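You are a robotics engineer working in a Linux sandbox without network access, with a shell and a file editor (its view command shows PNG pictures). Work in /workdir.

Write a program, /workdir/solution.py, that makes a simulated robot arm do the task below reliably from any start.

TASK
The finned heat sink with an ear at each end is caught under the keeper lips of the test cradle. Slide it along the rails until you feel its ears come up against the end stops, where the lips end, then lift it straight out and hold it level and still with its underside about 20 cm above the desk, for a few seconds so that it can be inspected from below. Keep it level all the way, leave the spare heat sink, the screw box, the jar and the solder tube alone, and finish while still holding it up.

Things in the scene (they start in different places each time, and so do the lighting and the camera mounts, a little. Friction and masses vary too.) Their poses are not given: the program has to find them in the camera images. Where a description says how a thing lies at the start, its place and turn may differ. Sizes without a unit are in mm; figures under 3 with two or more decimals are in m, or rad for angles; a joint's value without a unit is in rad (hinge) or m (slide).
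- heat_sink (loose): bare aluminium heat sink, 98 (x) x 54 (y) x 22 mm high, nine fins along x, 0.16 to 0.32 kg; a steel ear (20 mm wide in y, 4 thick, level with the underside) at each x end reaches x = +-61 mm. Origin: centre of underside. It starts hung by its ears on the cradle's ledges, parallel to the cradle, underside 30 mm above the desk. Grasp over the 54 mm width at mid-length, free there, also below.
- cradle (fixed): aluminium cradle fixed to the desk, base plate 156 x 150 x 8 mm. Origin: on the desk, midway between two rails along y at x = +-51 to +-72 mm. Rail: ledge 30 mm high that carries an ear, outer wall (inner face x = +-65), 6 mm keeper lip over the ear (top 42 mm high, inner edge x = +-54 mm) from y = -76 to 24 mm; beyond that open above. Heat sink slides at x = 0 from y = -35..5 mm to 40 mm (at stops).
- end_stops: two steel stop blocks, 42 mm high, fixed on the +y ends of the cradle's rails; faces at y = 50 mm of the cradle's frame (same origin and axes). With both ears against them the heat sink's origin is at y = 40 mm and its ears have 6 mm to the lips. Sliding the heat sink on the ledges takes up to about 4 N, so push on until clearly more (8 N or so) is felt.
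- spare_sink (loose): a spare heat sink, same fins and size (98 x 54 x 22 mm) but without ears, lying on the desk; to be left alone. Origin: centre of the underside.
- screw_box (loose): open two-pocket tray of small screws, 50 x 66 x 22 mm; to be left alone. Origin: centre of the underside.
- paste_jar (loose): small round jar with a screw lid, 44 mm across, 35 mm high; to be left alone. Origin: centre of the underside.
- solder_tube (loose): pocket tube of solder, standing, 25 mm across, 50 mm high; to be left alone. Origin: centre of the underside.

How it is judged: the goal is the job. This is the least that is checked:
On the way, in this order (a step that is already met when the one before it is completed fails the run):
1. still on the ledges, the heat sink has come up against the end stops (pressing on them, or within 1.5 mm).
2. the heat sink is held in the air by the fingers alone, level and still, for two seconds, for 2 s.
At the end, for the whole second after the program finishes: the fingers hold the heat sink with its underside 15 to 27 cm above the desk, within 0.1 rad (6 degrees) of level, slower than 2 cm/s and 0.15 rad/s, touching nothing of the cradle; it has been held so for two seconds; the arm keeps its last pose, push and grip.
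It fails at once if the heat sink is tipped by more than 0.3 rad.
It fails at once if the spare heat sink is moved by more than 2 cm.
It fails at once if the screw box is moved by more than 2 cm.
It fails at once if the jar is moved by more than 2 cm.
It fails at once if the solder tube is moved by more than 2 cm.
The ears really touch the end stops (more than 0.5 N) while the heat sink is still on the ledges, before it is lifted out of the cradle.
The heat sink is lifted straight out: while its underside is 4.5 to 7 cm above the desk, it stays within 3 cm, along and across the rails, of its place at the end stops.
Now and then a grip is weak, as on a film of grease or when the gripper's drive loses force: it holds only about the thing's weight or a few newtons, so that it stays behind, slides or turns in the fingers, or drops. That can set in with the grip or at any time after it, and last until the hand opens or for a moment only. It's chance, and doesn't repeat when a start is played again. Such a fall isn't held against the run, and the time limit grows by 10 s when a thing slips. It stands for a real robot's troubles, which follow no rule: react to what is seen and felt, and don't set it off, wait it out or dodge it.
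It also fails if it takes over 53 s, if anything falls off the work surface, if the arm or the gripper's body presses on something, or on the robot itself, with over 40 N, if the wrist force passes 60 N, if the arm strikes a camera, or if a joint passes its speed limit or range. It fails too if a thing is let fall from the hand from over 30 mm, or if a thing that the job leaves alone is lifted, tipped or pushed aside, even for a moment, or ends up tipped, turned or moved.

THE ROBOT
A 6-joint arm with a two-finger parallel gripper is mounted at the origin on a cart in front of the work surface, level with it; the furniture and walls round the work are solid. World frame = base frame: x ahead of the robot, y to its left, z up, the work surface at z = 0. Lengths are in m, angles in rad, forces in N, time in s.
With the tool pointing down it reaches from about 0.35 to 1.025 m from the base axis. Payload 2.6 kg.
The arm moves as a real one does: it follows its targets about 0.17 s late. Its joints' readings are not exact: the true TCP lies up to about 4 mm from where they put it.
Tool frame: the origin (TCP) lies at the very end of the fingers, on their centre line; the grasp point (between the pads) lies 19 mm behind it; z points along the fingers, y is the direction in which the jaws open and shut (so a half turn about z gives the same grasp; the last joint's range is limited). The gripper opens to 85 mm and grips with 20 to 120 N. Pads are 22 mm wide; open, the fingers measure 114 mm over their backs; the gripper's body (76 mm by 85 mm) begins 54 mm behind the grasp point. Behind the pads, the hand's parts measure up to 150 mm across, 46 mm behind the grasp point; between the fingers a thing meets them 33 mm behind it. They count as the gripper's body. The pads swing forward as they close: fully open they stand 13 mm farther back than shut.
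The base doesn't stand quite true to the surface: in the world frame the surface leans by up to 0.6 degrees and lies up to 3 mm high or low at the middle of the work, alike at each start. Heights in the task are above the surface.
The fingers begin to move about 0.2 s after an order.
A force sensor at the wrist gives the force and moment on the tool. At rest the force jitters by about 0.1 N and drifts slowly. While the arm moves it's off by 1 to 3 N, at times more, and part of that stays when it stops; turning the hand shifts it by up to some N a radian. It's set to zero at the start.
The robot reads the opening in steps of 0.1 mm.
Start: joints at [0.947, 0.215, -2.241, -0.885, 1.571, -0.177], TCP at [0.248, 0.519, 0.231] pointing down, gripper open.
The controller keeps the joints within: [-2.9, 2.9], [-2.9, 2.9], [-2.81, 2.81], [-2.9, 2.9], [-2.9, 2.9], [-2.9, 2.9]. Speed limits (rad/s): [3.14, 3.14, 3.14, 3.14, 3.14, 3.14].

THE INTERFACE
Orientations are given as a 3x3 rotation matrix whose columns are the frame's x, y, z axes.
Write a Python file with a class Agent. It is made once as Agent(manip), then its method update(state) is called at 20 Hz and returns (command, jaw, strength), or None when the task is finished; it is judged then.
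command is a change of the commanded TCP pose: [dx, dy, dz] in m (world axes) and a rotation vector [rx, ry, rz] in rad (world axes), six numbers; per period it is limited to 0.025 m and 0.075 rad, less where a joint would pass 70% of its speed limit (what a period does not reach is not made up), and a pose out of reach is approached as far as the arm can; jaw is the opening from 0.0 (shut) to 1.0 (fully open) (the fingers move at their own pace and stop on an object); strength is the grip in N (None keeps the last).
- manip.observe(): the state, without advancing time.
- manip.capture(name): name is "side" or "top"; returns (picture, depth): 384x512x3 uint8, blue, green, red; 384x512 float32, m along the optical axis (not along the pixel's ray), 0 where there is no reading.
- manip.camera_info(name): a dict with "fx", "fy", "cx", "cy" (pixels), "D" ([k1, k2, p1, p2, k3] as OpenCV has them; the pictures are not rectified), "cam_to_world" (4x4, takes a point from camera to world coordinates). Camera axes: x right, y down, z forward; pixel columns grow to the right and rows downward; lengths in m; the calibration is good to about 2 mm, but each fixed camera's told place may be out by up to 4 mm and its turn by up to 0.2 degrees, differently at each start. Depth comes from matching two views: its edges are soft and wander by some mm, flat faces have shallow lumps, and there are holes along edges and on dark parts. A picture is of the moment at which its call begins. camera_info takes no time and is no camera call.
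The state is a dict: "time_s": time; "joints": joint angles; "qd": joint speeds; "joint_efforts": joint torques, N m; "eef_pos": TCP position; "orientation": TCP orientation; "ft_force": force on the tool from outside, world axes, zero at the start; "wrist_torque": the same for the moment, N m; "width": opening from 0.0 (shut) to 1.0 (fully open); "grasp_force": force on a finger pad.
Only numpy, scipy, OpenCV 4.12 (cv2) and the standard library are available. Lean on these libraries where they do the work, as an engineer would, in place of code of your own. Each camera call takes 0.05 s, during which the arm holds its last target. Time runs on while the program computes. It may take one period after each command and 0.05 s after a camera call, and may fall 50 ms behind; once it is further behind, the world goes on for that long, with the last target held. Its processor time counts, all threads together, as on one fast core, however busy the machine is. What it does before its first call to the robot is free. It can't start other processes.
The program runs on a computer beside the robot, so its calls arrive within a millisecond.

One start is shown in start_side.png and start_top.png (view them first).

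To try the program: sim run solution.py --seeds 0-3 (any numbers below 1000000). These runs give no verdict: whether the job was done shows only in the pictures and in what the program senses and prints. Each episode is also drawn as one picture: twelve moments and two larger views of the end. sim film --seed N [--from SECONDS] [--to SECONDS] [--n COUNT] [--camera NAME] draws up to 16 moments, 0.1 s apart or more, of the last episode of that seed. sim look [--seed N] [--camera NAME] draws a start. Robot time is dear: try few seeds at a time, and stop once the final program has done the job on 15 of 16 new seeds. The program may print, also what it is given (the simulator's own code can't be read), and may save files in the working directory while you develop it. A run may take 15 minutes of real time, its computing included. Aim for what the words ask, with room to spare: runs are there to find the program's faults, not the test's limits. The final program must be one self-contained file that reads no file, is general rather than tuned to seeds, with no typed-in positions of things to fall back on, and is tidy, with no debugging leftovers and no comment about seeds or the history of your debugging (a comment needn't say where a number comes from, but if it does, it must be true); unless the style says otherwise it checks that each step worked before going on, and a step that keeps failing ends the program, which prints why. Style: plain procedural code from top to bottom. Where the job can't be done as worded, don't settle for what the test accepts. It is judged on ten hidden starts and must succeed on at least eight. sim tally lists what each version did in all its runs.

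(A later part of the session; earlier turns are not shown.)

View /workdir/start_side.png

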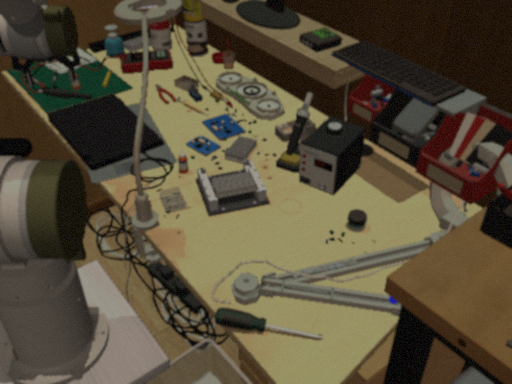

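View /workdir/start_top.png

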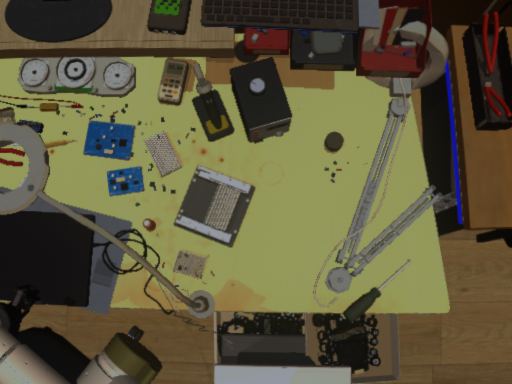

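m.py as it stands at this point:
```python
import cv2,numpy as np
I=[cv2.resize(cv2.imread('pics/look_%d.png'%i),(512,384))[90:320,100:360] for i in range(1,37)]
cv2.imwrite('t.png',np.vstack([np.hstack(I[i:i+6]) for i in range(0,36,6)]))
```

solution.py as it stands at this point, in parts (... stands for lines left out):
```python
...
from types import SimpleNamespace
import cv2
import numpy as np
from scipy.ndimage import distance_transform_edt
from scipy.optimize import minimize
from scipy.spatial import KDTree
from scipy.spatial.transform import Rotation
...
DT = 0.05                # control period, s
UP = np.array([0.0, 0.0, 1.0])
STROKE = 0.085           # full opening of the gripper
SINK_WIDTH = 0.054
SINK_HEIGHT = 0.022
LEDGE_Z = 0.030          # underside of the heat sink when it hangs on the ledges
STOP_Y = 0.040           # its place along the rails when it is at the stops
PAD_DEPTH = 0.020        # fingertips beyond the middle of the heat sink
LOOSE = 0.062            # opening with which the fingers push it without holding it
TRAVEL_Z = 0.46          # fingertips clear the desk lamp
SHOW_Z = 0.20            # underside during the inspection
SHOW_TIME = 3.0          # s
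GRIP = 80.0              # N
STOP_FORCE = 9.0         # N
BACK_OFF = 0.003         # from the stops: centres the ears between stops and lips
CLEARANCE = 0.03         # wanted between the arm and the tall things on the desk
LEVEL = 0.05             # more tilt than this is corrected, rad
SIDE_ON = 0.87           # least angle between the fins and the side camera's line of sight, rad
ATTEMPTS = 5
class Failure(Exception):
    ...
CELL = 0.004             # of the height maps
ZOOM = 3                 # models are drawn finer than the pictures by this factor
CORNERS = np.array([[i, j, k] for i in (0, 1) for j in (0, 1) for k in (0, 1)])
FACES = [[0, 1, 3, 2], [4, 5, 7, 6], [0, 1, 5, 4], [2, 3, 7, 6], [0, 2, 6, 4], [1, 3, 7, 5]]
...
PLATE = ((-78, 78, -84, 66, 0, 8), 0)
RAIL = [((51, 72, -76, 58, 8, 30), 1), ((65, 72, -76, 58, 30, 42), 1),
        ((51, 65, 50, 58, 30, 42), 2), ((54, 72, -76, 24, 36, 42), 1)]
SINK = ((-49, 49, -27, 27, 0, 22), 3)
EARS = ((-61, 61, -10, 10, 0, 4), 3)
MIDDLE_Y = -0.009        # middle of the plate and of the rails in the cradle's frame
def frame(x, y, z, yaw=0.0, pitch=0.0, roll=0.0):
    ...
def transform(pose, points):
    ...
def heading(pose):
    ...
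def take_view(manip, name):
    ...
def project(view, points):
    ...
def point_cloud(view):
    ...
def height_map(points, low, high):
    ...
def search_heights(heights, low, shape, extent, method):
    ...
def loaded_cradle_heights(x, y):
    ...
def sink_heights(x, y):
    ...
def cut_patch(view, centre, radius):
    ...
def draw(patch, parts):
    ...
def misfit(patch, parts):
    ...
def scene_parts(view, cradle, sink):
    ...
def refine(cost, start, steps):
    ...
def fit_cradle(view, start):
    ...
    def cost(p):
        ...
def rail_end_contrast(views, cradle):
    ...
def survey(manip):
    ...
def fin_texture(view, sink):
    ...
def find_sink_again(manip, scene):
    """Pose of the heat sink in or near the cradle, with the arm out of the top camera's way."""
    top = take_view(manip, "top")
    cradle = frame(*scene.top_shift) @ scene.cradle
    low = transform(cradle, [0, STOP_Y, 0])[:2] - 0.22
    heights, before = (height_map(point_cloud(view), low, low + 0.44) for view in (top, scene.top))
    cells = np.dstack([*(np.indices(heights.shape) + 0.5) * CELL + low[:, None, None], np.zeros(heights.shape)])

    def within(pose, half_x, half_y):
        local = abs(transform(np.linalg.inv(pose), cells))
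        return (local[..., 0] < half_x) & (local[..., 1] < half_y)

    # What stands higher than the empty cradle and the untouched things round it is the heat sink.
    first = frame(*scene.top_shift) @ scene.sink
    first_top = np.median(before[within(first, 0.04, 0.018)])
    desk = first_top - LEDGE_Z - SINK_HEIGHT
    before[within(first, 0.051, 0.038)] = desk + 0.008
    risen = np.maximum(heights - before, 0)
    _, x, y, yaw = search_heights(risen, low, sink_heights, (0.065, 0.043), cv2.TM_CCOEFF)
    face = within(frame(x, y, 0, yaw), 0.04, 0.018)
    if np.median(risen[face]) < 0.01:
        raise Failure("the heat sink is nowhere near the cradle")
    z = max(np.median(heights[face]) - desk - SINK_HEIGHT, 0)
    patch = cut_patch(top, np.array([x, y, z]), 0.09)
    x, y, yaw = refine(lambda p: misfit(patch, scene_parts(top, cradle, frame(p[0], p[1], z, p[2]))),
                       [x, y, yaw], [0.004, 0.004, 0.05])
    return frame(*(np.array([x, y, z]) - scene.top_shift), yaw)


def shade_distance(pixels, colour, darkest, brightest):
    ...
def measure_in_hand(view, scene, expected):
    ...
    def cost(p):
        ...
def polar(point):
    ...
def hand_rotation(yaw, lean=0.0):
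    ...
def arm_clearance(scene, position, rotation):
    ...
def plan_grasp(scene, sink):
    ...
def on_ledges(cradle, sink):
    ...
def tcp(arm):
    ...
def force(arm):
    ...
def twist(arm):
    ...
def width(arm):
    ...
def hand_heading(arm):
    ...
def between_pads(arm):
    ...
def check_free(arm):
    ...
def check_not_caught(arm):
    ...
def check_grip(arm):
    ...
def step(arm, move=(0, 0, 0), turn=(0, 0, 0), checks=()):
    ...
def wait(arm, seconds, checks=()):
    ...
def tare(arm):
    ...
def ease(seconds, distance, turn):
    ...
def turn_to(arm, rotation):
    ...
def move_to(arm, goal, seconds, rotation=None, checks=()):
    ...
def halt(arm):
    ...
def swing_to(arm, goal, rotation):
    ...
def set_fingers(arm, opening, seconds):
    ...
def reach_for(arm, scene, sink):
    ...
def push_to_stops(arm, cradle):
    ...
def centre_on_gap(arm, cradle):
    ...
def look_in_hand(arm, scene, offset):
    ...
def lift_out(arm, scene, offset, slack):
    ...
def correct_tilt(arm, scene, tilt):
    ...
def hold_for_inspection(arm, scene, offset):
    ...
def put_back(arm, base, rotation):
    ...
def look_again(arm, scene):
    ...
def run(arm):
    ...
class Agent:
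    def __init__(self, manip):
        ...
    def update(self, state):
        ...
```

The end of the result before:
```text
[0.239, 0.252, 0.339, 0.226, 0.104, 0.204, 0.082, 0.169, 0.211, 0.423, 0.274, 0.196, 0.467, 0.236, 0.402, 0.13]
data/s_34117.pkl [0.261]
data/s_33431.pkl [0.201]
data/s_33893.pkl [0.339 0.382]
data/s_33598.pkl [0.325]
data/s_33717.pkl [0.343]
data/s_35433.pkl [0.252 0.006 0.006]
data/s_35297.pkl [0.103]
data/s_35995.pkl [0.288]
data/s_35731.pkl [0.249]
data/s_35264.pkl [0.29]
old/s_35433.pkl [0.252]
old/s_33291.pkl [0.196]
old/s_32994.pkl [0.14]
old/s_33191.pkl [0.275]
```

```bash
cd /workdir; python3 - <<'E'
s=open('solution.py').read()
a='''    return frame(*(np.array([x, y, z]) - scene.top_shift), yaw)
'''
assert a in s
s=s.replace(a,'''    if fin_texture(top, frame(x, y, z, yaw)) < 0.025:
        raise Failure("the heat sink has fallen over")
'''+a)
open('solution.py','w').write(s)
E
cat solution.py; sim run solution.py --seeds 200-207 | grep -v drawn
```

```text
"""Slide the heat sink to the cradle's end stops, lift it out and hold it up for inspection."""
from types import SimpleNamespace

import cv2
import numpy as np
from scipy.ndimage import distance_transform_edt
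from scipy.optimize import minimize
from scipy.spatial import KDTree
from scipy.spatial.transform import Rotation

cv2.setNumThreads(1)

DT = 0.05                # control period, s
UP = np.array([0.0, 0.0, 1.0])
STROKE = 0.085           # full opening of the gripper
SINK_WIDTH = 0.054
SINK_HEIGHT = 0.022
LEDGE_Z = 0.030          # underside of the heat sink when it hangs on the ledges
STOP_Y = 0.040           # its place along the rails when it is at the stops
PAD_DEPTH = 0.020        # fingertips beyond the middle of the heat sink
LOOSE = 0.062            # opening with which the fingers push it without holding it
TRAVEL_Z = 0.46          # fingertips clear the desk lamp
SHOW_Z = 0.20            # underside during the inspection
SHOW_TIME = 3.0          # s
GRIP = 80.0              # N
STOP_FORCE = 9.0         # N
BACK_OFF = 0.003         # from the stops: centres the ears between stops and lips
CLEARANCE = 0.03         # wanted between the arm and the tall things on the desk
LEVEL = 0.05             # more tilt than this is corrected, rad
SIDE_ON = 0.87           # least angle between the fins and the side camera's line of sight, rad
ATTEMPTS = 5


class Failure(Exception):
    """A step did not work."""


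# ---------------------------------------------------------------- vision

CELL = 0.004             # of the height maps
ZOOM = 3                 # models are drawn finer than the pictures by this factor
CORNERS = np.array([[i, j, k] for i in (0, 1) for j in (0, 1) for k in (0, 1)])
FACES = [[0, 1, 3, 2], [4, 5, 7, 6], [0, 1, 5, 4], [2, 3, 7, 6], [0, 2, 6, 4], [1, 3, 7, 5]]

# Boxes: (x0, x1, y0, y1, z0, z1) in mm, and a number for the material.
PLATE = ((-78, 78, -84, 66, 0, 8), 0)
RAIL = [((51, 72, -76, 58, 8, 30), 1), ((65, 72, -76, 58, 30, 42), 1),
        ((51, 65, 50, 58, 30, 42), 2), ((54, 72, -76, 24, 36, 42), 1)]
SINK = ((-49, 49, -27, 27, 0, 22), 3)
EARS = ((-61, 61, -10, 10, 0, 4), 3)
MIDDLE_Y = -0.009        # middle of the plate and of the rails in the cradle's frame


def frame(x, y, z, yaw=0.0, pitch=0.0, roll=0.0):
    pose = np.eye(4)
    pose[:3, :3] = Rotation.from_euler("ZYX", [yaw, pitch, roll]).as_matrix()
    pose[:3, 3] = x, y, z
    return pose


def transform(pose, points):
    return np.asarray(points) @ pose[:3, :3].T + pose[:3, 3]


def heading(pose):
    return np.arctan2(pose[1, 0], pose[0, 0])


def take_view(manip, name):
    info = manip.camera_info(name)
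    picture, depth = manip.capture(name)
    matrix = np.array([[info["fx"], 0, info["cx"]], [0, info["fy"], info["cy"]], [0, 0, 1]])
    pose = np.array(info["cam_to_world"])
    return {"picture": picture, "depth": depth, "K": matrix, "D": np.array(info["D"], float),
            "pose": pose, "inverse": np.linalg.inv(pose), "eye": pose[:3, 3]}


def project(view, points):
    local = transform(view["inverse"], points.reshape(-1, 3))
    pixels = cv2.projectPoints(local, np.zeros(3), np.zeros(3), view["K"], view["D"])[0]
    return pixels.reshape(points.shape[:-1] + (2,))


def point_cloud(view):
    v, u = np.nonzero(view["depth"])
    rays = cv2.undistortPoints(np.c_[u, v].astype(float)[:, None], view["K"], view["D"])[:, 0]
    return transform(view["pose"], np.c_[rays, np.ones(len(u))] * view["depth"][v, u, None])


def height_map(points, low, high):
    """Mean height of the points near the desk in each cell between two corners."""
    points = points[(points[:, 2] > -0.03) & (points[:, 2] < 0.15)]
    edges = [np.arange(a, b + CELL / 2, CELL) for a, b in zip(low, high)]
    count = np.histogram2d(points[:, 0], points[:, 1], edges)[0]
    total = np.histogram2d(points[:, 0], points[:, 1], edges, weights=points[:, 2])[0]
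    filled = distance_transform_edt(count == 0, return_distances=False, return_indices=True)
    return (total / np.maximum(count, 1))[tuple(filled)].astype(np.float32)


def search_heights(heights, low, shape, extent, method):
    """Best match of shape(x, y) -> height, out to +-extent, in a height map: (score, x, y, yaw)."""
    # Tall neighbours are cut down, and a faint grain keeps flat areas from having no variance.
    grain = np.random.default_rng(0).normal(0, 0.001, heights.shape)
    heights = (np.minimum(heights, 0.06) + grain).astype(np.float32)
    half = int(np.hypot(*extent) / CELL)
    gx, gy = np.mgrid[-half:half + 1, -half:half + 1] * CELL
    matches = []
    for yaw in np.radians(np.arange(-90, 90, 5)):
        x, y = np.cos(yaw) * gx + np.sin(yaw) * gy, np.cos(yaw) * gy - np.sin(yaw) * gx
        template = cv2.GaussianBlur(shape(x, y).astype(np.float32), (0, 0), 1.5)
        mask = ((abs(x) < extent[0]) & (abs(y) < extent[1])).astype(np.uint8)
        _, score, _, (j, i) = cv2.minMaxLoc(cv2.matchTemplate(heights, template, method, mask=mask))
        matches.append((score, low[0] + (i + half + 0.5) * CELL, low[1] + (j + half + 0.5) * CELL, yaw))
    return max(matches)


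def loaded_cradle_heights(x, y):
    x, y = abs(x), abs(y)
    return (0.008 * ((x < 0.078) & (y < 0.075)) + 0.032 * ((x > 0.051) & (x < 0.072) & (y < 0.067))
            + 0.040 * ((x <= 0.051) & (y < 0.027)))


def sink_heights(x, y):
    return SINK_HEIGHT * ((abs(x) < 0.049) & (abs(y) < 0.027))


def cut_patch(view, centre, radius):
    """The enlarged picture round a point, also as brightness and two hue channels."""
    middle = project(view, centre[None])[0].astype(int)
    half = int(radius * view["K"][0, 0] / np.linalg.norm(centre - view["eye"]))
    (u0, v0), (u1, v1) = np.maximum(middle - half, 0), middle + half
    image = cv2.resize(view["picture"][v0:v1, u0:u1].astype(float), None, fx=ZOOM, fy=ZOOM)
    blue, green, red = image.reshape(-1, 3).T
    light = blue + green + red + 30
    colour = np.array([np.sqrt(light / 765), 2 * (red - blue) / light, 2 * (green - blue) / light])
    return {"view": view, "corner": np.array([u0, v0]), "shape": image.shape[:2],
            "pixels": image.reshape(-1, 3), "colour": colour}


def draw(patch, parts):
    """Label each pixel by the material and direction of its face; parts come back to front."""
    view = patch["view"]
    labels = np.zeros(patch["shape"], np.uint8)
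    corners = np.array([transform(pose, np.where(CORNERS, box[1::2], box[::2]) / 1000) for pose, box, _ in parts])
    pixels = np.rint(16 * ((project(view, corners) - patch["corner"] + 0.5) * ZOOM - 0.5)).astype(np.int32)
    for (pose, box, material), outline in zip(parts, pixels):
        eye = 1000 * (view["eye"] - pose[:3, 3]) @ pose[:3, :3]
        for k, face in enumerate(FACES):
            if eye[k // 2] > box[k] if k % 2 else eye[k // 2] < box[k]:
                cv2.fillConvexPoly(labels, outline[face], 1 + 3 * material + k // 2, cv2.LINE_8, 4)
    return labels.ravel().astype(np.intp)


def misfit(patch, parts):
    """Variance of the colour that is left when each label gets its own mean, less a constant."""
    labels = draw(patch, parts)
    count = np.maximum(np.bincount(labels), 1)
    return -sum((np.bincount(labels, c) ** 2 / count).sum() for c in patch["colour"]) / labels.size


def scene_parts(view, cradle, sink):
    """The boxes of cradle and heat sink, back to front."""
    side = (view["eye"] - cradle[:3, 3]) @ cradle[:3, 0]
    far, near = ([(cradle, (*sorted((s * b[0], s * b[1])), *b[2:]), m) for b, m in RAIL]
                 for s in ((-1, 1) if side > 0 else (1, -1)))
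    front = [(sink, *SINK)] + near if abs(side) > 0.2 else near + [(sink, *SINK)]
    return [(cradle, *PLATE)] + far + front


def refine(cost, start, steps):
    start, steps = np.array(start, float), np.array(steps, float)
    simplex = np.vstack([np.zeros(len(start)), np.eye(len(start))])
    result = minimize(lambda p: cost(start + p * steps), simplex[0], method="Nelder-Mead",
                      options={"initial_simplex": simplex, "xatol": 0.03, "fatol": np.inf, "maxfev": 250})
    return start + result.x * steps


def fit_cradle(view, start):
    """Refine (x, y, yaw of the cradle, place of the heat sink along the rails) in one picture."""
    patch = cut_patch(view, np.array([start[0], start[1], 0.02]), 0.135)

    def cost(p):
        cradle = frame(p[0], p[1], 0, p[2])
        return misfit(patch, scene_parts(view, cradle, cradle @ frame(0, p[3], LEDGE_Z)))

    return refine(cost, start, [0.005, 0.005, 0.04, 0.008])


def rail_end_contrast(views, cradle):
    """How much more the +y ends of the rails show thin dark marks (lip end, stop) than the -y ends."""
    x, y = np.meshgrid(np.r_[-0.065:-0.055:6j, 0.055:0.065:6j], np.r_[0.022:0.056:18j])
    marks = np.zeros(2)
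    for view in views:
        # The black-hat filter passes narrow dark features but not the edges of shadows.
        grey = np.log(view["picture"].mean(axis=2).astype(np.float32) + 5)
        dark = cv2.morphologyEx(grey, cv2.MORPH_BLACKHAT, np.ones((5, 5)))
        for end, along in enumerate((y, 2 * MIDDLE_Y - y)):
            pixels = project(view, transform(cradle, np.dstack([x, along, np.full_like(x, 0.042)])))
            marks[end] += cv2.remap(dark, pixels.astype(np.float32), None, cv2.INTER_LINEAR).mean()
    return marks[0] / marks[1]


def survey(manip):
    """Find the cradle and the heat sink in it, and keep what later looks are compared with."""
    top, side = take_view(manip, "top"), take_view(manip, "side")
    low, high = (0.2, -0.5), (0.95, 0.6)
    points = point_cloud(top)
    heights = height_map(points, low, high)
    score, x, y, yaw = search_heights(heights, low, loaded_cradle_heights, (0.088, 0.085), cv2.TM_CCOEFF_NORMED)
    if score < 0.73:
        raise Failure("no cradle in the top picture (match %.2f)" % score)
    x, y = transform(frame(x, y, 0, yaw), [0, -MIDDLE_Y, 0])[:2]
    x, y, yaw, place = fit_cradle(top, [x, y, yaw, MIDDLE_Y])
    contrast = rail_end_contrast([top, side], frame(x, y, 0, yaw))
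    if 0.85 < contrast < 1.15:
        raise Failure("cannot tell at which end of the rails the stops are")
    if contrast < 1:
        x, y = transform(frame(x, y, 0, yaw), [0, 2 * MIDDLE_Y, 0])[:2]
        x, y, yaw, place = fit_cradle(top, [x, y, yaw + np.pi, 2 * MIDDLE_Y - place])
    if not -0.045 < place < 0.015:
        raise Failure("the heat sink is not under the lips")
    in_top = np.array([x, y, 0])
    in_side = np.r_[fit_cradle(side, [x, y, yaw, place])[:2], 0]
    if np.linalg.norm(in_side - in_top) > 0.025:
        raise Failure("the cameras disagree on the place of the cradle")

    # The point nearest to both lines of sight and to the desk averages the cameras' errors.
    matrix, vector = np.outer(UP, UP), np.zeros(3)
    for view, point in ((top, in_top), (side, in_side)):
        ray = (point - view["eye"]) / np.linalg.norm(point - view["eye"])
        across = np.eye(3) - np.outer(ray, ray)
        matrix, vector = matrix + across, vector + across @ point
    origin = np.linalg.solve(matrix, vector)
    cradle = frame(*origin, yaw)
    sink = cradle @ frame(0, place, LEDGE_Z)

    patch = cut_patch(side, sink[:3, 3], 0.07)
    covered = draw(patch, [(frame(*(in_side - origin)) @ sink, *SINK)]) == 3 * SINK[1] + 3
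    return SimpleNamespace(cradle=cradle, sink=sink, top=top, side=side,
                           obstacles=KDTree(points[(points[:, 2] > 0.075) & (points[:, 2] < TRAVEL_Z - 0.05)]),
                           top_shift=in_top - origin, side_shift=in_side - origin,
                           sink_colour=np.median(patch["pixels"][covered], axis=0))


def fin_texture(view, sink):
    """Strength of the fine pattern on the upper face of the heat sink."""
    x, y = np.meshgrid(np.r_[-0.035:0.035:30j], np.r_[-0.016:0.016:14j])
    pixels = project(view, transform(sink, np.dstack([x, y, np.full_like(x, SINK_HEIGHT)])))
    pattern = abs(cv2.Laplacian(np.log(view["picture"].mean(axis=2).astype(np.float32) + 5), -1))
    return np.median(cv2.remap(pattern, pixels.astype(np.float32), None, cv2.INTER_NEAREST))


def find_sink_again(manip, scene):
    """Pose of the heat sink in or near the cradle, with the arm out of the top camera's way."""
    top = take_view(manip, "top")
    cradle = frame(*scene.top_shift) @ scene.cradle
    low = transform(cradle, [0, STOP_Y, 0])[:2] - 0.22
    heights, before = (height_map(point_cloud(view), low, low + 0.44) for view in (top, scene.top))
    cells = np.dstack([*(np.indices(heights.shape) + 0.5) * CELL + low[:, None, None], np.zeros(heights.shape)])

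    def within(pose, half_x, half_y):
        local = abs(transform(np.linalg.inv(pose), cells))
        return (local[..., 0] < half_x) & (local[..., 1] < half_y)

    # What stands higher than the empty cradle and the untouched things round it is the heat sink.
    first = frame(*scene.top_shift) @ scene.sink
    first_top = np.median(before[within(first, 0.04, 0.018)])
    desk = first_top - LEDGE_Z - SINK_HEIGHT
    before[within(first, 0.051, 0.038)] = desk + 0.008
    risen = np.maximum(heights - before, 0)
    _, x, y, yaw = search_heights(risen, low, sink_heights, (0.065, 0.043), cv2.TM_CCOEFF)
    face = within(frame(x, y, 0, yaw), 0.04, 0.018)
    if np.median(risen[face]) < 0.01:
        raise Failure("the heat sink is nowhere near the cradle")
    z = max(np.median(heights[face]) - desk - SINK_HEIGHT, 0)
    patch = cut_patch(top, np.array([x, y, z]), 0.09)
    x, y, yaw = refine(lambda p: misfit(patch, scene_parts(top, cradle, frame(p[0], p[1], z, p[2]))),
                       [x, y, yaw], [0.004, 0.004, 0.05])
    if fin_texture(top, frame(x, y, z, yaw)) < 0.025:
        raise Failure("the heat sink has fallen over")
    return frame(*(np.array([x, y, z]) - scene.top_shift), yaw)


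def shade_distance(pixels, colour, darkest, brightest):
    """How far the pixels are from a colour that may be shaded or lit within limits."""
    gain = (pixels * colour).sum(axis=-1) / ((colour * colour).sum(axis=-1) + 1)
    return np.linalg.norm(pixels - np.clip(gain, darkest, brightest)[:, None] * colour, axis=1)


def measure_in_hand(view, scene, expected):
    """Upward shift and tilt about the jaw axis of the held heat sink, from the side camera."""
    expected = frame(*scene.side_shift) @ expected
    patch, behind = (cut_patch(v, expected[:3, 3], 0.10) for v in (view, scene.side))
    # Positive where a pixel looks like the heat sink, negative where like the background,
    # and zero where it looks like both or is dark enough to be the hand.
    pixels = patch["pixels"]
    evidence = (np.minimum(shade_distance(pixels, behind["pixels"], 0.45, 2.0), 20)
                - np.minimum(shade_distance(pixels, scene.sink_colour, 0.65, 1.6), 20))
    evidence[pixels.sum(axis=1) < 0.6 * scene.sink_colour.sum()] = 0

    def cost(p):
        pose = expected @ frame(p[0], 0, p[1] + SINK_HEIGHT / 2, 0, p[2]) @ frame(0, 0, -SINK_HEIGHT / 2)
        inside = draw(patch, [(pose, *EARS), (pose, *SINK)]) > 0
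< truncated lines 304-340 >
...rotation)."""
    middle = transform(sink, [0, 0, SINK_HEIGHT / 2])
    middle[2] = max(middle[2], PAD_DEPTH + 0.004)
    end = middle
    if on_ledges(scene.cradle, sink):
        end = transform(scene.cradle, [0, STOP_Y + 0.005, LEDGE_Z + SINK_HEIGHT / 2])
    path = [place + rise * UP for place in (middle, end) for rise in np.linspace(0, 0.2, 6)]
    # Of the two equal grasps, take the one that keeps the last joint near mid-range.
    outward = polar(middle)[1]
    yaw = outward + (heading(sink) - outward + np.pi / 2) % np.pi - np.pi / 2
    options = []
    for lean in np.radians([0, 8, -8, 16, -16, 24, -24]):
        rotation = hand_rotation(yaw, lean)
        tips = rotation.apply([0, 0, PAD_DEPTH])
        room = min(arm_clearance(scene, place + tips, rotation) for place in path)
        options.append((room, middle + tips, rotation))
        if room > CLEARANCE:
            break
    room, position, rotation = max(options, key=lambda option: option[0])
    if room < 0:
        raise Failure("no room for the hand")
    return position, rotation


def on_ledges(cradle, sink):
    local = np.linalg.inv(cradle) @ sink
    return (abs(local[0, 3]) < 0.009 and -0.06 < local[1, 3] < STOP_Y + 0.006
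            and abs(local[2, 3] - LEDGE_Z) < 0.006 and abs(local[1, 0]) < 0.15)


# ---------------------------------------------------------------- motion
# The generators below yield one command per control period.

def tcp(arm):
    return np.array(arm.state["eef_pos"])


def force(arm):
    return arm.state["ft_force"] - arm.force_zero


def twist(arm):
    """The moment about the hand's own axis."""
    return (arm.state["wrist_torque"] - arm.moment_zero) @ arm.rotation.apply(UP)


def width(arm):
    return arm.state["width"] * STROKE


def hand_heading(arm):
    return heading(arm.rotation.as_matrix())


def between_pads(arm):
    return abs(width(arm) - SINK_WIDTH) < 0.006


def check_free(arm):
    if np.linalg.norm(force(arm)) > 15:
        raise Failure("unexpected contact")


def check_not_caught(arm):
    if force(arm)[2] < -12 or np.linalg.norm(force(arm)) > 25:
        raise Failure("the heat sink is caught")


def check_grip(arm):
    if not between_pads(arm):
        raise Failure("the heat sink is not between the pads")
    if arm.state["grasp_force"] < GRIP / 2:
        raise Failure("the grip is weak")


def step(arm, move=(0, 0, 0), turn=(0, 0, 0), checks=()):
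    arm.position = arm.position + move
    arm.rotation = Rotation.from_rotvec(turn) * arm.rotation
    yield np.r_[move, turn], arm.opening / STROKE, GRIP
    for check in checks:
        check(arm)


def wait(arm, seconds, checks=()):
    for _ in range(round(seconds / DT)):
        yield from step(arm, checks=checks)


def tare(arm):
    readings = []
    for _ in range(4):
        yield from step(arm)
        readings.append([arm.state["ft_force"], arm.state["wrist_torque"]])
    arm.force_zero, arm.moment_zero = np.mean(readings, axis=0)


def ease(seconds, distance, turn):
    """Shares of the way, one per period: smooth, and within the limits of a command."""
    seconds = max(seconds, 4.2 * distance, 1.4 * np.linalg.norm(turn))
    t = np.linspace(0, 1, int(np.ceil(seconds / DT)) + 1)
    return np.diff(t ** 3 * (10 - 15 * t + 6 * t ** 2))


def turn_to(arm, rotation):
    return np.zeros(3) if rotation is None else (rotation * arm.rotation.inv()).as_rotvec()


def move_to(arm, goal, seconds, rotation=None, checks=()):
    move, turn = goal - arm.position, turn_to(arm, rotation)
    for share in ease(seconds, np.linalg.norm(move), turn):
        yield from step(arm, share * move, share * turn, checks)


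def halt(arm):
    """Bring the target back to where the arm is."""
    yield from step(arm, np.clip(tcp(arm) - arm.position, -0.014, 0.014))


def swing_to(arm, goal, rotation):
    """Rise, swing round the base at travel height and stop over the goal with the hand open."""
    rise = abs(TRAVEL_Z - arm.position[2])
    if rise > 0.005:
        yield from move_to(arm, np.r_[arm.position[:2], TRAVEL_Z], 0.6 + 3 * rise)
    arm.opening = STROKE
    start, turn = polar(arm.position), turn_to(arm, rotation)
    way = polar(goal) - start
    shares = ease(1.5, np.hypot(way[0], (start[0] + max(way[0], 0)) * way[1]), turn)
    for share, done in zip(shares, np.cumsum(shares)):
        radius, angle = start + done * way
        point = np.array([radius * np.cos(angle), radius * np.sin(angle), TRAVEL_Z])
        yield from step(arm, point - arm.position, share * turn)


def set_fingers(arm, opening, seconds):
    """Move the fingers, the hand giving way sideways if one of them meets resistance first."""
    arm.opening = opening
    for _ in range(round(seconds / DT)):
        load = force(arm) * [1, 1, 0]
        yield from step(arm, np.clip(0.001 * (load - np.clip(load, -5, 5)), -0.01, 0.01) * DT)


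# ---------------------------------------------------------------- the steps of the job

def reach_for(arm, scene, sink):
    """Put the open fingers round the heat sink."""
    grasp, rotation = plan_grasp(scene, sink)
    hover = grasp + 0.06 * UP
    yield from swing_to(arm, grasp, rotation)
    yield from move_to(arm, hover, 1.8)
    yield from wait(arm, 0.2)
    yield from tare(arm)
    if np.linalg.norm(tcp(arm) - hover) > 0.008:
        arm.position = tcp(arm)
        yield from move_to(arm, hover, 1.0)
    yield from move_to(arm, grasp, 1.5, checks=[check_free])
    yield from wait(arm, 0.3, [check_free])
    yield from tare(arm)
    arm.position = tcp(arm)


def push_to_stops(arm, cradle):
    """Push with one pad, so that the heat sink rides on the ledges and squares itself on the stops."""
    along = cradle[:3, 1]
    yield from set_fingers(arm, LOOSE, 0.5)
    stops = transform(cradle, [0, STOP_Y + (LOOSE - SINK_WIDTH) / 2, 0])
    pressed = 0
    while pressed < 6:
        left = (stops - tcp(arm)) @ along
        if left < -0.02 or (stops - arm.position) @ along < -0.03:
            raise Failure("the end stops were not felt")
        pressing = -force(arm) @ along > STOP_FORCE
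        pressed = pressed + 1 if pressing else 0
        speed = 0.0 if pressing else np.clip(2 * (left - 0.012), 0.006, 0.025)
        yield from step(arm, speed * DT * along)
    if left > 0.015:
        raise Failure("the heat sink jammed short of the end stops")
    # One ear alone would turn the hand with a lever of 55 mm.
    if abs(twist(arm)) > 0.035 * -force(arm) @ along:
        raise Failure("only one ear bears on the stops")


def centre_on_gap(arm, cradle):
    """Go back until closing the fingers draws the ears midway between stops and lips."""
    along = cradle[:3, 1]
    goal = tcp(arm) - ((width(arm) - SINK_WIDTH) / 2 + BACK_OFF) * along
    yield from move_to(arm, goal, 0.4)
    # The joints stick when they reverse, so the target leads by part of the remaining error.
    for _ in range(50):
        error = goal - tcp(arm)
        if abs(error @ along) < 0.001:
            yield from move_to(arm, goal, DT)
            return
        yield from step(arm, goal + 0.3 * (error @ along) * along - arm.position)
    raise Failure("the arm did not come away from the stops")


def look_in_hand(arm, scene, offset):
    """The offset is the place of the heat sink's origin in the tool frame, as it was gripped."""
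    expected = frame(*(tcp(arm) + arm.rotation.apply(offset)), hand_heading(arm))
    return measure_in_hand(take_view(arm.manip, "side"), scene, expected)


def lift_out(arm, scene, offset, slack):
    """Lift straight up, slowly while the ears pass the lips, and see that the heat sink follows."""
    base, checks = arm.position.copy(), [check_grip, check_not_caught]
    for _ in range(16):
        yield from step(arm, 0.012 * DT * UP, checks=checks)
    yield from move_to(arm, base + 0.04 * UP, 1.0, checks=checks)
    yield from wait(arm, 0.2, checks)
    shift, tilt = look_in_hand(arm, scene, offset)
    if shift < -slack or abs(tilt) > 0.2:
        raise Failure("the heat sink slipped in the fingers")
    show = np.r_[base[:2], scene.cradle[2, 3] + SHOW_Z - arm.rotation.apply(offset)[2]]
    yield from move_to(arm, show, 2.0, checks=[check_grip])


def correct_tilt(arm, scene, tilt):
    """Level the heat sink. Seen end-on its tilt is uncertain, so then it is only turned for a better look."""
    sight = polar(arm.position - scene.side["eye"])[1]
    angle = (hand_heading(arm) - sight + np.pi / 2) % np.pi - np.pi / 2
    if abs(angle) < SIDE_ON - 0.05:
        print("Turning the heat sink to see whether it is level.")
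        turn = (np.copysign(SIDE_ON, angle) - angle) * UP
    else:
        print("Levelling the heat sink by %.2f rad." % tilt)
        turn = -tilt * frame(0, 0, 0, hand_heading(arm))[:3, 1]
    yield from move_to(arm, arm.position, 0.9, Rotation.from_rotvec(turn) * arm.rotation, [check_grip])


def hold_for_inspection(arm, scene, offset):
    """Hold still until the heat sink has been seen level and unmoved for the whole inspection."""
    for corrections_left in (3, 2, 1, 0):
        yield from wait(arm, 0.4, [check_grip])
        first_shift, tilt = look_in_hand(arm, scene, offset)
        since = arm.state["time_s"]
        while abs(tilt) < LEVEL:
            if arm.state["time_s"] - since > SHOW_TIME:
                return
            yield from wait(arm, 0.5, [check_grip])
            shift, tilt = look_in_hand(arm, scene, offset)
            if abs(shift - first_shift) > 0.004:
                raise Failure("the heat sink slides in the fingers")
        if corrections_left:
            yield from correct_tilt(arm, scene, tilt)
    raise Failure("the heat sink does not stay level")


def put_back(arm, base, rotation):
    """Lower what is still in the fingers to where it was lifted from. True if it got there."""
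    yield from halt(arm)
    way = np.r_[base[:2], min(arm.position[2], base[2] + 0.035)] - arm.position
    turn = turn_to(arm, rotation)
    for share in ease(0.3 + 8 * abs(way[2]), np.linalg.norm(way), turn):
        if width(arm) < 0.01:
            return False
        yield from step(arm, share * way, share * turn)
    while arm.position[2] > base[2]:
        if width(arm) < 0.01 or force(arm)[2] > 4:
            yield from halt(arm)
            break
        yield from step(arm, -0.018 * DT * UP)
    yield from wait(arm, 0.2)
    return between_pads(arm) and abs(tcp(arm)[2] - base[2]) < 0.004


def look_again(arm, scene):
    """Swing the arm out of the top camera's way and find the heat sink."""
    aside = frame(0, 0, 0, 0.65)
    goal = transform(aside, scene.cradle[:3, 3])
    yield from swing_to(arm, goal, hand_rotation(polar(goal)[1]))
    yield from wait(arm, 0.1)
    sink = find_sink_again(arm.manip, scene)
    if on_ledges(scene.cradle, sink):
        place = (sink[:3, 3] - scene.cradle[:3, 3]) @ scene.cradle[:3, 1]
        return scene.cradle @ frame(0, place, LEDGE_Z)
    return sink


def run(arm):
    scene = survey(arm.manip)
    cradle, sink = scene.cradle, scene.sink
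    fingers_round_it = False
    for attempt in range(1, ATTEMPTS + 1):
        lift_off = None
        try:
            if not fingers_round_it:
                yield from reach_for(arm, scene, sink)
            if on_ledges(cradle, sink):
                yield from push_to_stops(arm, cradle)
                yield from centre_on_gap(arm, cradle)
                sink = cradle @ frame(0, STOP_Y - BACK_OFF, LEDGE_Z)
            lift_off = arm.position.copy(), arm.rotation
            yield from set_fingers(arm, 0.0, 0.8)
            check_grip(arm)
            offset = arm.rotation.inv().apply(sink[:3, 3] - tcp(arm))
            # Off the ledges, its height is known only roughly, from the depth picture.
            yield from lift_out(arm, scene, offset, 0.008 if on_ledges(cradle, sink) else 0.02)
            yield from hold_for_inspection(arm, scene, offset)
            print("Done: the heat sink is held up, level and still.")
            return
        except Failure as failure:
            print("Attempt %d, at %.1f s: %s" % (attempt, arm.state["time_s"], failure))

        if lift_off:
            fingers_round_it = yield from put_back(arm, *lift_off)
        else:
            fingers_round_it = False
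            yield from halt(arm)
        yield from set_fingers(arm, SINK_WIDTH + 0.022, 0.7)
        if not fingers_round_it and attempt < ATTEMPTS:
            sink = yield from look_again(arm, scene)
    raise Failure("no attempt worked")


class Agent:
    def __init__(self, manip):
        self.manip = manip
        self.state = manip.observe()
        self.position = tcp(self)
        self.rotation = Rotation.from_matrix(self.state["orientation"])
        self.opening = STROKE
        self.force_zero, self.moment_zero = np.zeros((2, 3))
        self.steps = run(self)

    def update(self, state):
        self.state = state
        try:
            return next(self.steps, None)
        except Failure as failure:
            print("Stopped:", failure)
            return None
seed 200: ran (25.17 s, 0.52 s of it while the program computed)
  peaks (forces smoothed over 0.04 s; joint_speed as a share of its limit): {'wrist_N': 13.2, 'joint_speed': 0.43}
  printed:
    Done: the heat sink is held up, level and still.
seed 201: ran (25.84 s, 0.54 s of it while the program computed)
  peaks (forces smoothed over 0.04 s; joint_speed as a share of its limit): {'wrist_N': 11.58, 'joint_speed': 0.39}
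  printed:
    Done: the heat sink is held up, level and still.
seed 202: ran (24.74 s, 0.54 s of it while the program computed)
  peaks (forces smoothed over 0.04 s; joint_speed as a share of its limit): {'wrist_N': 11.44, 'joint_speed': 0.43}
  printed:
    Done: the heat sink is held up, level and still.
seed 203: ran (24.07 s, 0.57 s of it while the program computed)
  peaks (forces smoothed over 0.04 s; joint_speed as a share of its limit): {'wrist_N': 14.35, 'joint_speed': 0.41}
  printed:
    Done: the heat sink is held up, level and still.
seed 204: ran (25.39 s, 0.49 s of it while the program computed)
  peaks (forces smoothed over 0.04 s; joint_speed as a share of its limit): {'wrist_N': 16.77, 'joint_speed': 0.4}
  printed:
    Done: the heat sink is held up, level and still.
seed 205: ran (25.75 s, 0.55 s of it while the program computed)
  peaks (forces smoothed over 0.04 s; joint_speed as a share of its limit): {'wrist_N': 16.74, 'joint_speed': 0.46}
  printed:
    Done: the heat sink is held up, level and still.
seed 206: ran (24.32 s, 0.47 s of it while the program computed)
  peaks (forces smoothed over 0.04 s; joint_speed as a share of its limit): {'wrist_N': 14.17, 'joint_speed': 0.39}
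  printed:
    Done: the heat sink is held up, level and still.
seed 207: ran (27.09 s, 0.74 s of it while the program computed)
  peaks (forces smoothed over 0.04 s; joint_speed as a share of its limit): {'wrist_N': 12.17, 'joint_speed': 0.5}
  printed:
    Done: the heat sink is held up, level and still.
8 run
```

```bash
cd /workdir; sim run solution.py --seeds 208-215 | grep -v drawn; sim tally; cat > m.py <<'E'
import cv2,numpy as np,glob
I=[]
for s in range(200,216):
    im=cv2.imread(glob.glob('pics/film_*_%d.png'%s)[0])[675:,600:][50:330,130:430]
    im=cv2.resize(im,(450,420),interpolation=cv2.INTER_CUBIC);cv2.putText(im,str(s),(5,410),0,.8,(0,0,255),2);I.append(im)
cv2.imwrite('t.png',np.vstack([np.hstack(I[i:i+4]) for i in range(0,16,4)]))
E
python3 m.py
```

View /workdir/t.png

```text
seed 208: ran (25.18 s, 0.53 s of it while the program computed)
  peaks (forces smoothed over 0.04 s; joint_speed as a share of its limit): {'wrist_N': 12.13, 'joint_speed': 0.4}
  printed:
    Done: the heat sink is held up, level and still.
seed 209: ran (25.11 s, 0.56 s of it while the program computed)
  peaks (forces smoothed over 0.04 s; joint_speed as a share of its limit): {'wrist_N': 11.43, 'joint_speed': 0.5}
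  printed:
    Done: the heat sink is held up, level and still.
seed 210: ran (26.1 s, 0.6 s of it while the program computed)
  peaks (forces smoothed over 0.04 s; joint_speed as a share of its limit): {'wrist_N': 12.55, 'joint_speed': 0.56}
  printed:
    Done: the heat sink is held up, level and still.
seed 211: ran (24.62 s, 0.57 s of it while the program computed)
  peaks (forces smoothed over 0.04 s; joint_speed as a share of its limit): {'wrist_N': 10.9, 'joint_speed': 0.43}
  printed:
    Done: the heat sink is held up, level and still.
seed 212: ran (25.84 s, 0.54 s of it while the program computed)
  peaks (forces smoothed over 0.04 s; joint_speed as a share of its limit): {'wrist_N': 11.44, 'joint_speed': 0.56}
  printed:
    Done: the heat sink is held up, level and still.
seed 213: ran (24.72 s, 0.52 s of it while the program computed)
  peaks (forces smoothed over 0.04 s; joint_speed as a share of its limit): {'wrist_N': 11.9, 'joint_speed': 0.51}
  printed:
    Done: the heat sink is held up, level and still.
seed 214: ran (25.32 s, 0.53 s of it while the program computed)
  peaks (forces smoothed over 0.04 s; joint_speed as a share of its limit): {'wrist_N': 10.99, 'joint_speed': 0.42}
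  printed:
    Done: the heat sink is held up, level and still.
seed 215: ran (43.71 s, 0.56 s of it while the program computed)
  peaks (forces smoothed over 0.04 s; joint_speed as a share of its limit): {'wrist_N': 26.64, 'joint_speed': 0.44}
  printed:
    Attempt 1, at 15.6 s: the heat sink is caught
    Attempt 2, at 21.8 s: the heat sink is caught
    Attempt 3, at 27.7 s: the heat sink is caught
    Done: the heat sink is held up, level and still.
8 run
version 1, grab.py: 8 runs, on seeds 0-7; peak wrist force 0 N, highest fall 0 mm, largest shift of a thing to be left alone 0 mm
version 2, dev.py: 2 runs, on seeds 0-1; peak wrist force 13 N, highest fall 0 mm, largest shift of a thing to be left alone 0 mm
version 3, dev.py: 4 runs, on seeds 2-5; peak wrist force 60 N, highest fall 0 mm, largest shift of a thing to be left alone 0 mm
version 4, dev.py: 4 runs, on seeds 3-5,134; peak wrist force 62 N, highest fall 0 mm, largest shift of a thing to be left alone 0 mm
version 5, grab.py: 8 runs, on seeds 106-107,109-111,123,132,134; peak wrist force 0 N, highest fall 0 mm, largest shift of a thing to be left alone 0 mm
version 6, dev.py: 8 runs, on seeds 10-13,106,109,111,134; peak wrist force 15 N, highest fall 0 mm, largest shift of a thing to be left alone 0 mm
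version 7, dev.py: 2 runs, on seeds 11,109; peak wrist force 13 N, highest fall 0 mm, largest shift of a thing to be left alone 0 mm
version 8, devfault.py: 1 runs, on seeds 14; peak wrist force 17 N, highest fall 123 mm, largest shift of a thing to be left alone 0 mm
version 9, devfault.py: 2 runs, on seeds 1,14; peak wrist force 12 N, highest fall 0 mm, largest shift of a thing to be left alone 0 mm
version 10, devfault.py: 2 runs, on seeds 1-2; peak wrist force 16 N, highest fall 118 mm, largest shift of a thing to be left alone 0 mm
version 11, dev.py: 8 runs, on seeds 20-27; peak wrist force 16 N, highest fall 0 mm, largest shift of a thing to be left alone 0 mm
version 12, solution.py as it stands: 16 runs, on seeds 200-215; peak wrist force 27 N, highest fall 0 mm, largest shift of a thing to be left alone 0 mm
```

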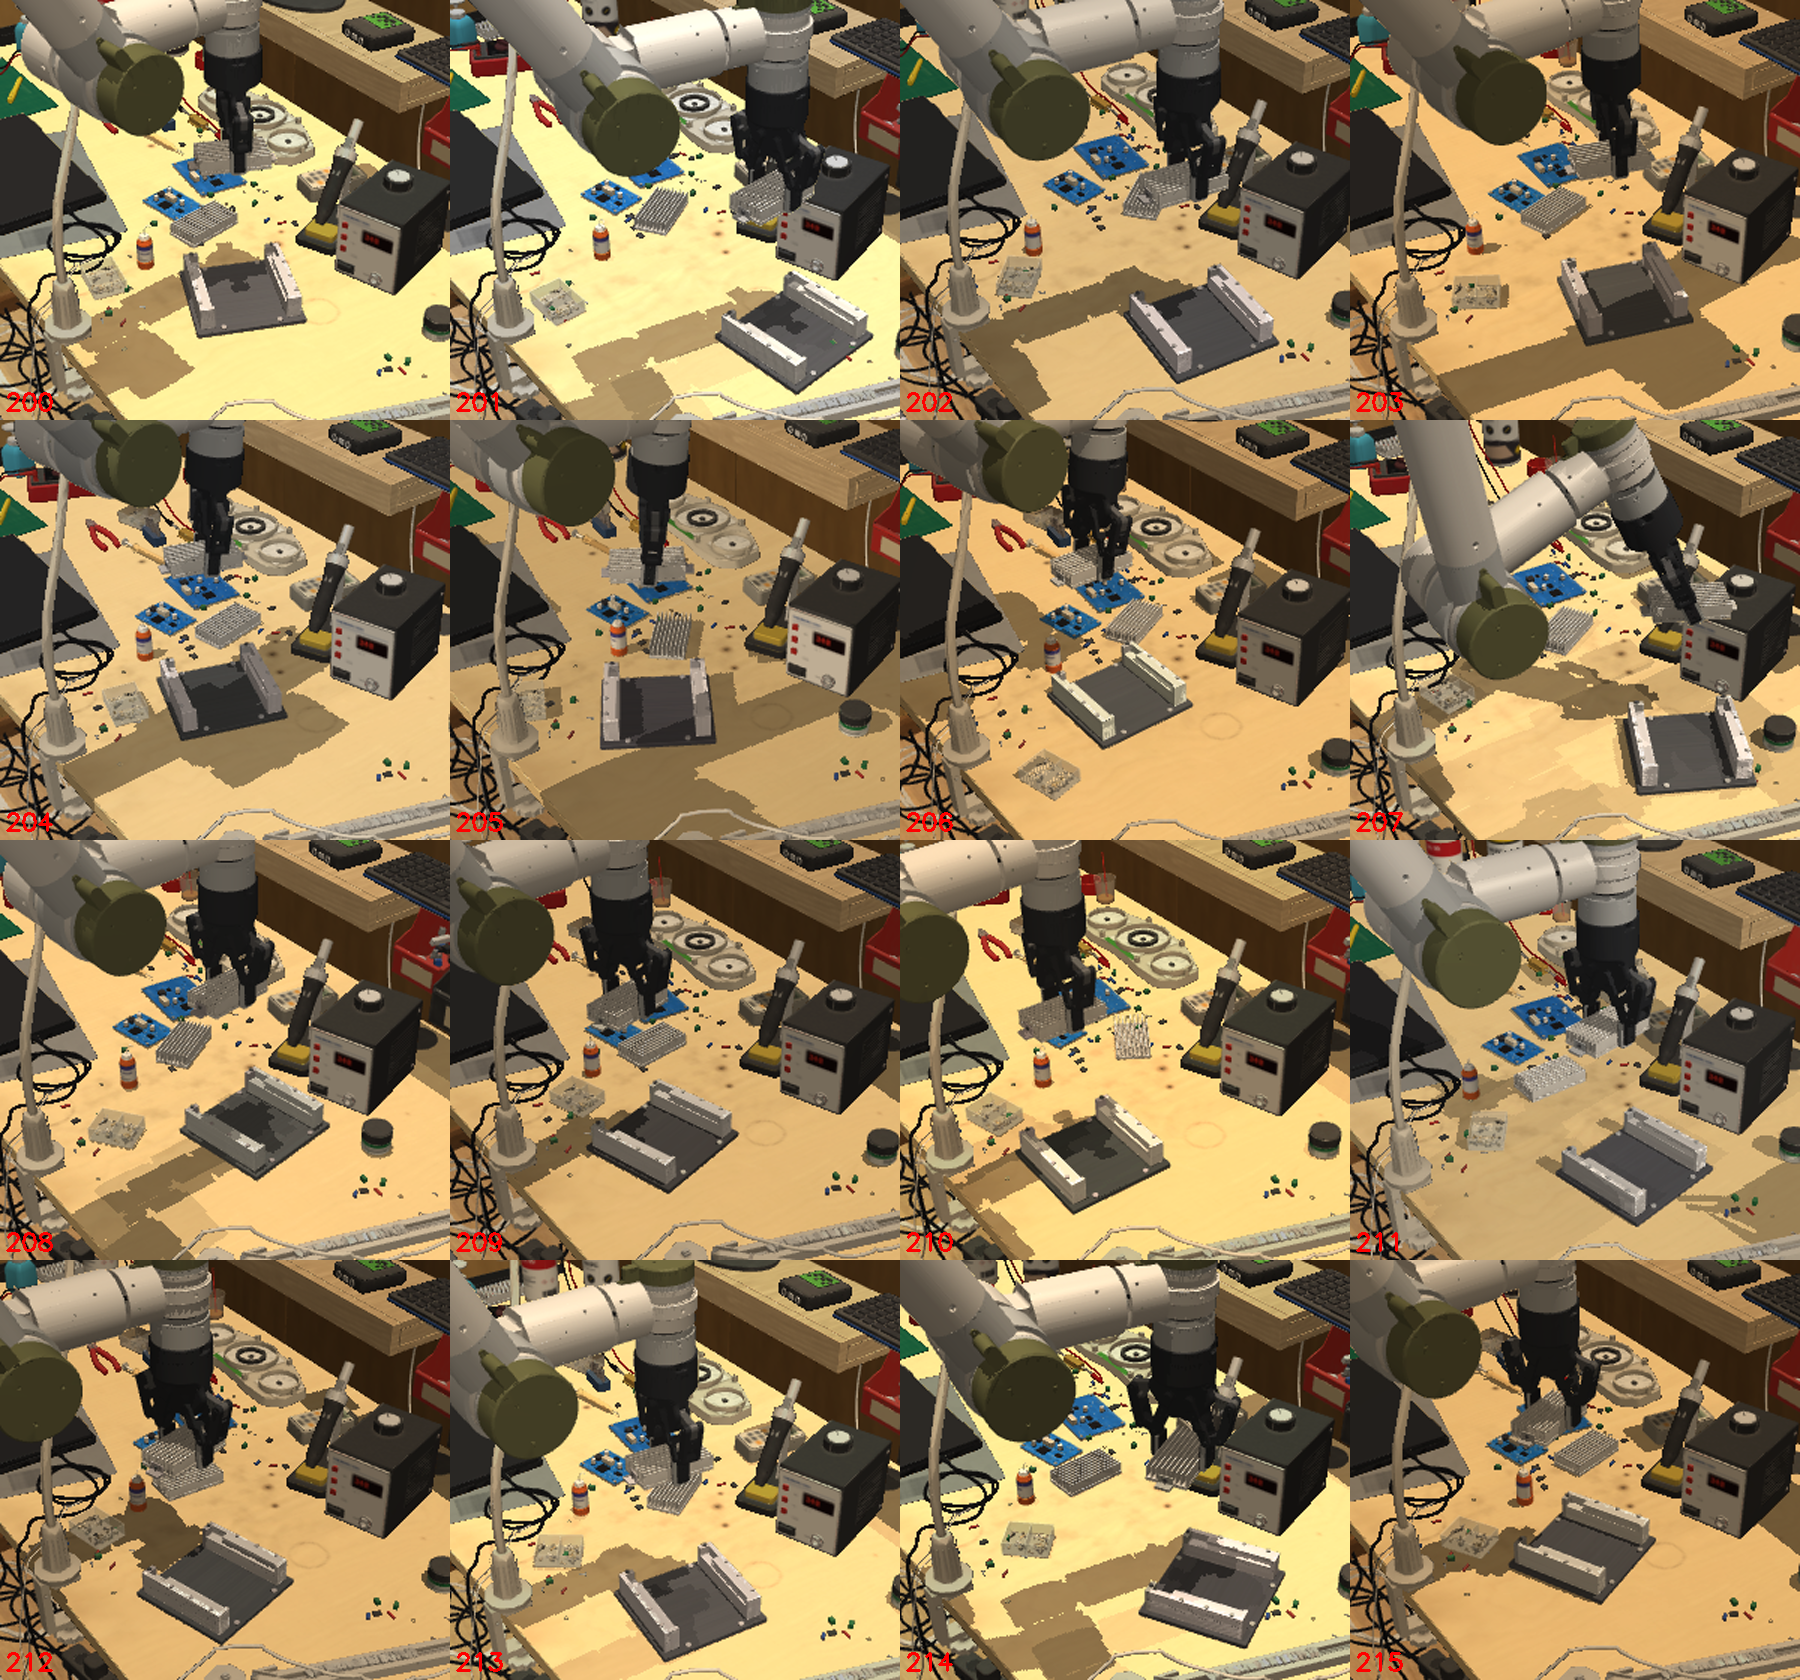

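```bash
cd /workdir; sim film --seed 215 --from 14 --to 16.4 --n 6 --camera side | tail -1 | cut -d' ' -f2 | xargs -I{} cp {} t.png; mkdir -p dev; mv data old *.txt cue.py crops.py det.py dev.py devfault.py ev.py gain.py grab.py kin.py m.py off.py show.py tex.py u.py v?.py vis.py s.png dev/; rm -rf __pycache__; ls; sim tally | tail -1
```

View /workdir/t.png

```text
dev
pics
solution.py
start_side.png
start_top.png
t.png
version 12, solution.py as it stands: 16 runs, on seeds 200-215; peak wrist force 27 N, highest fall 0 mm, largest shift of a thing to be left alone 0 mm
```

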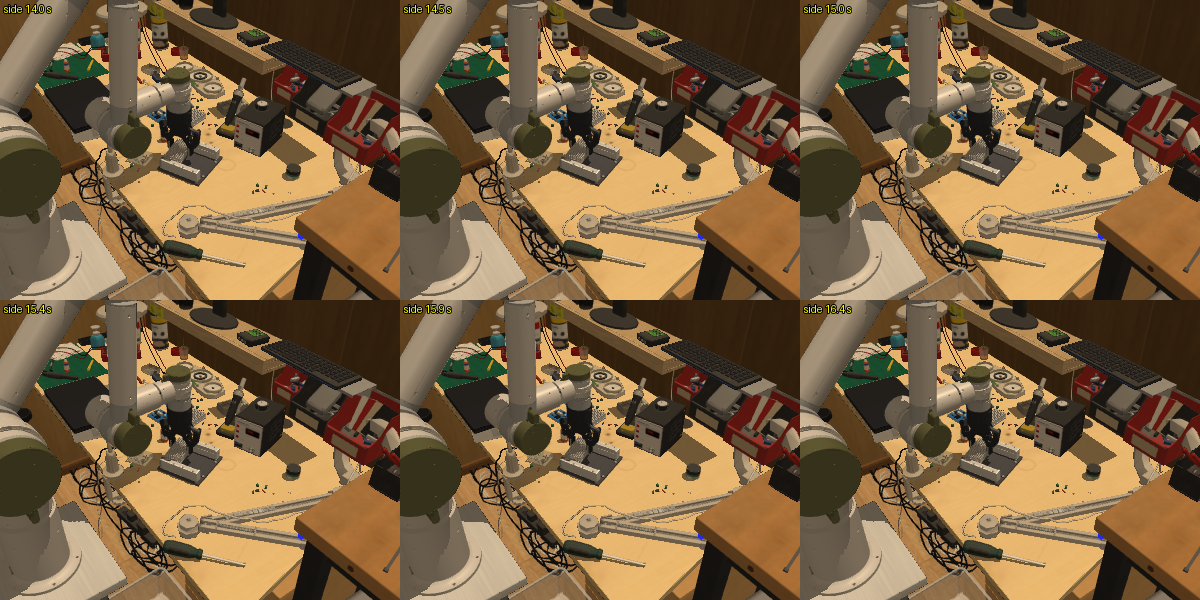

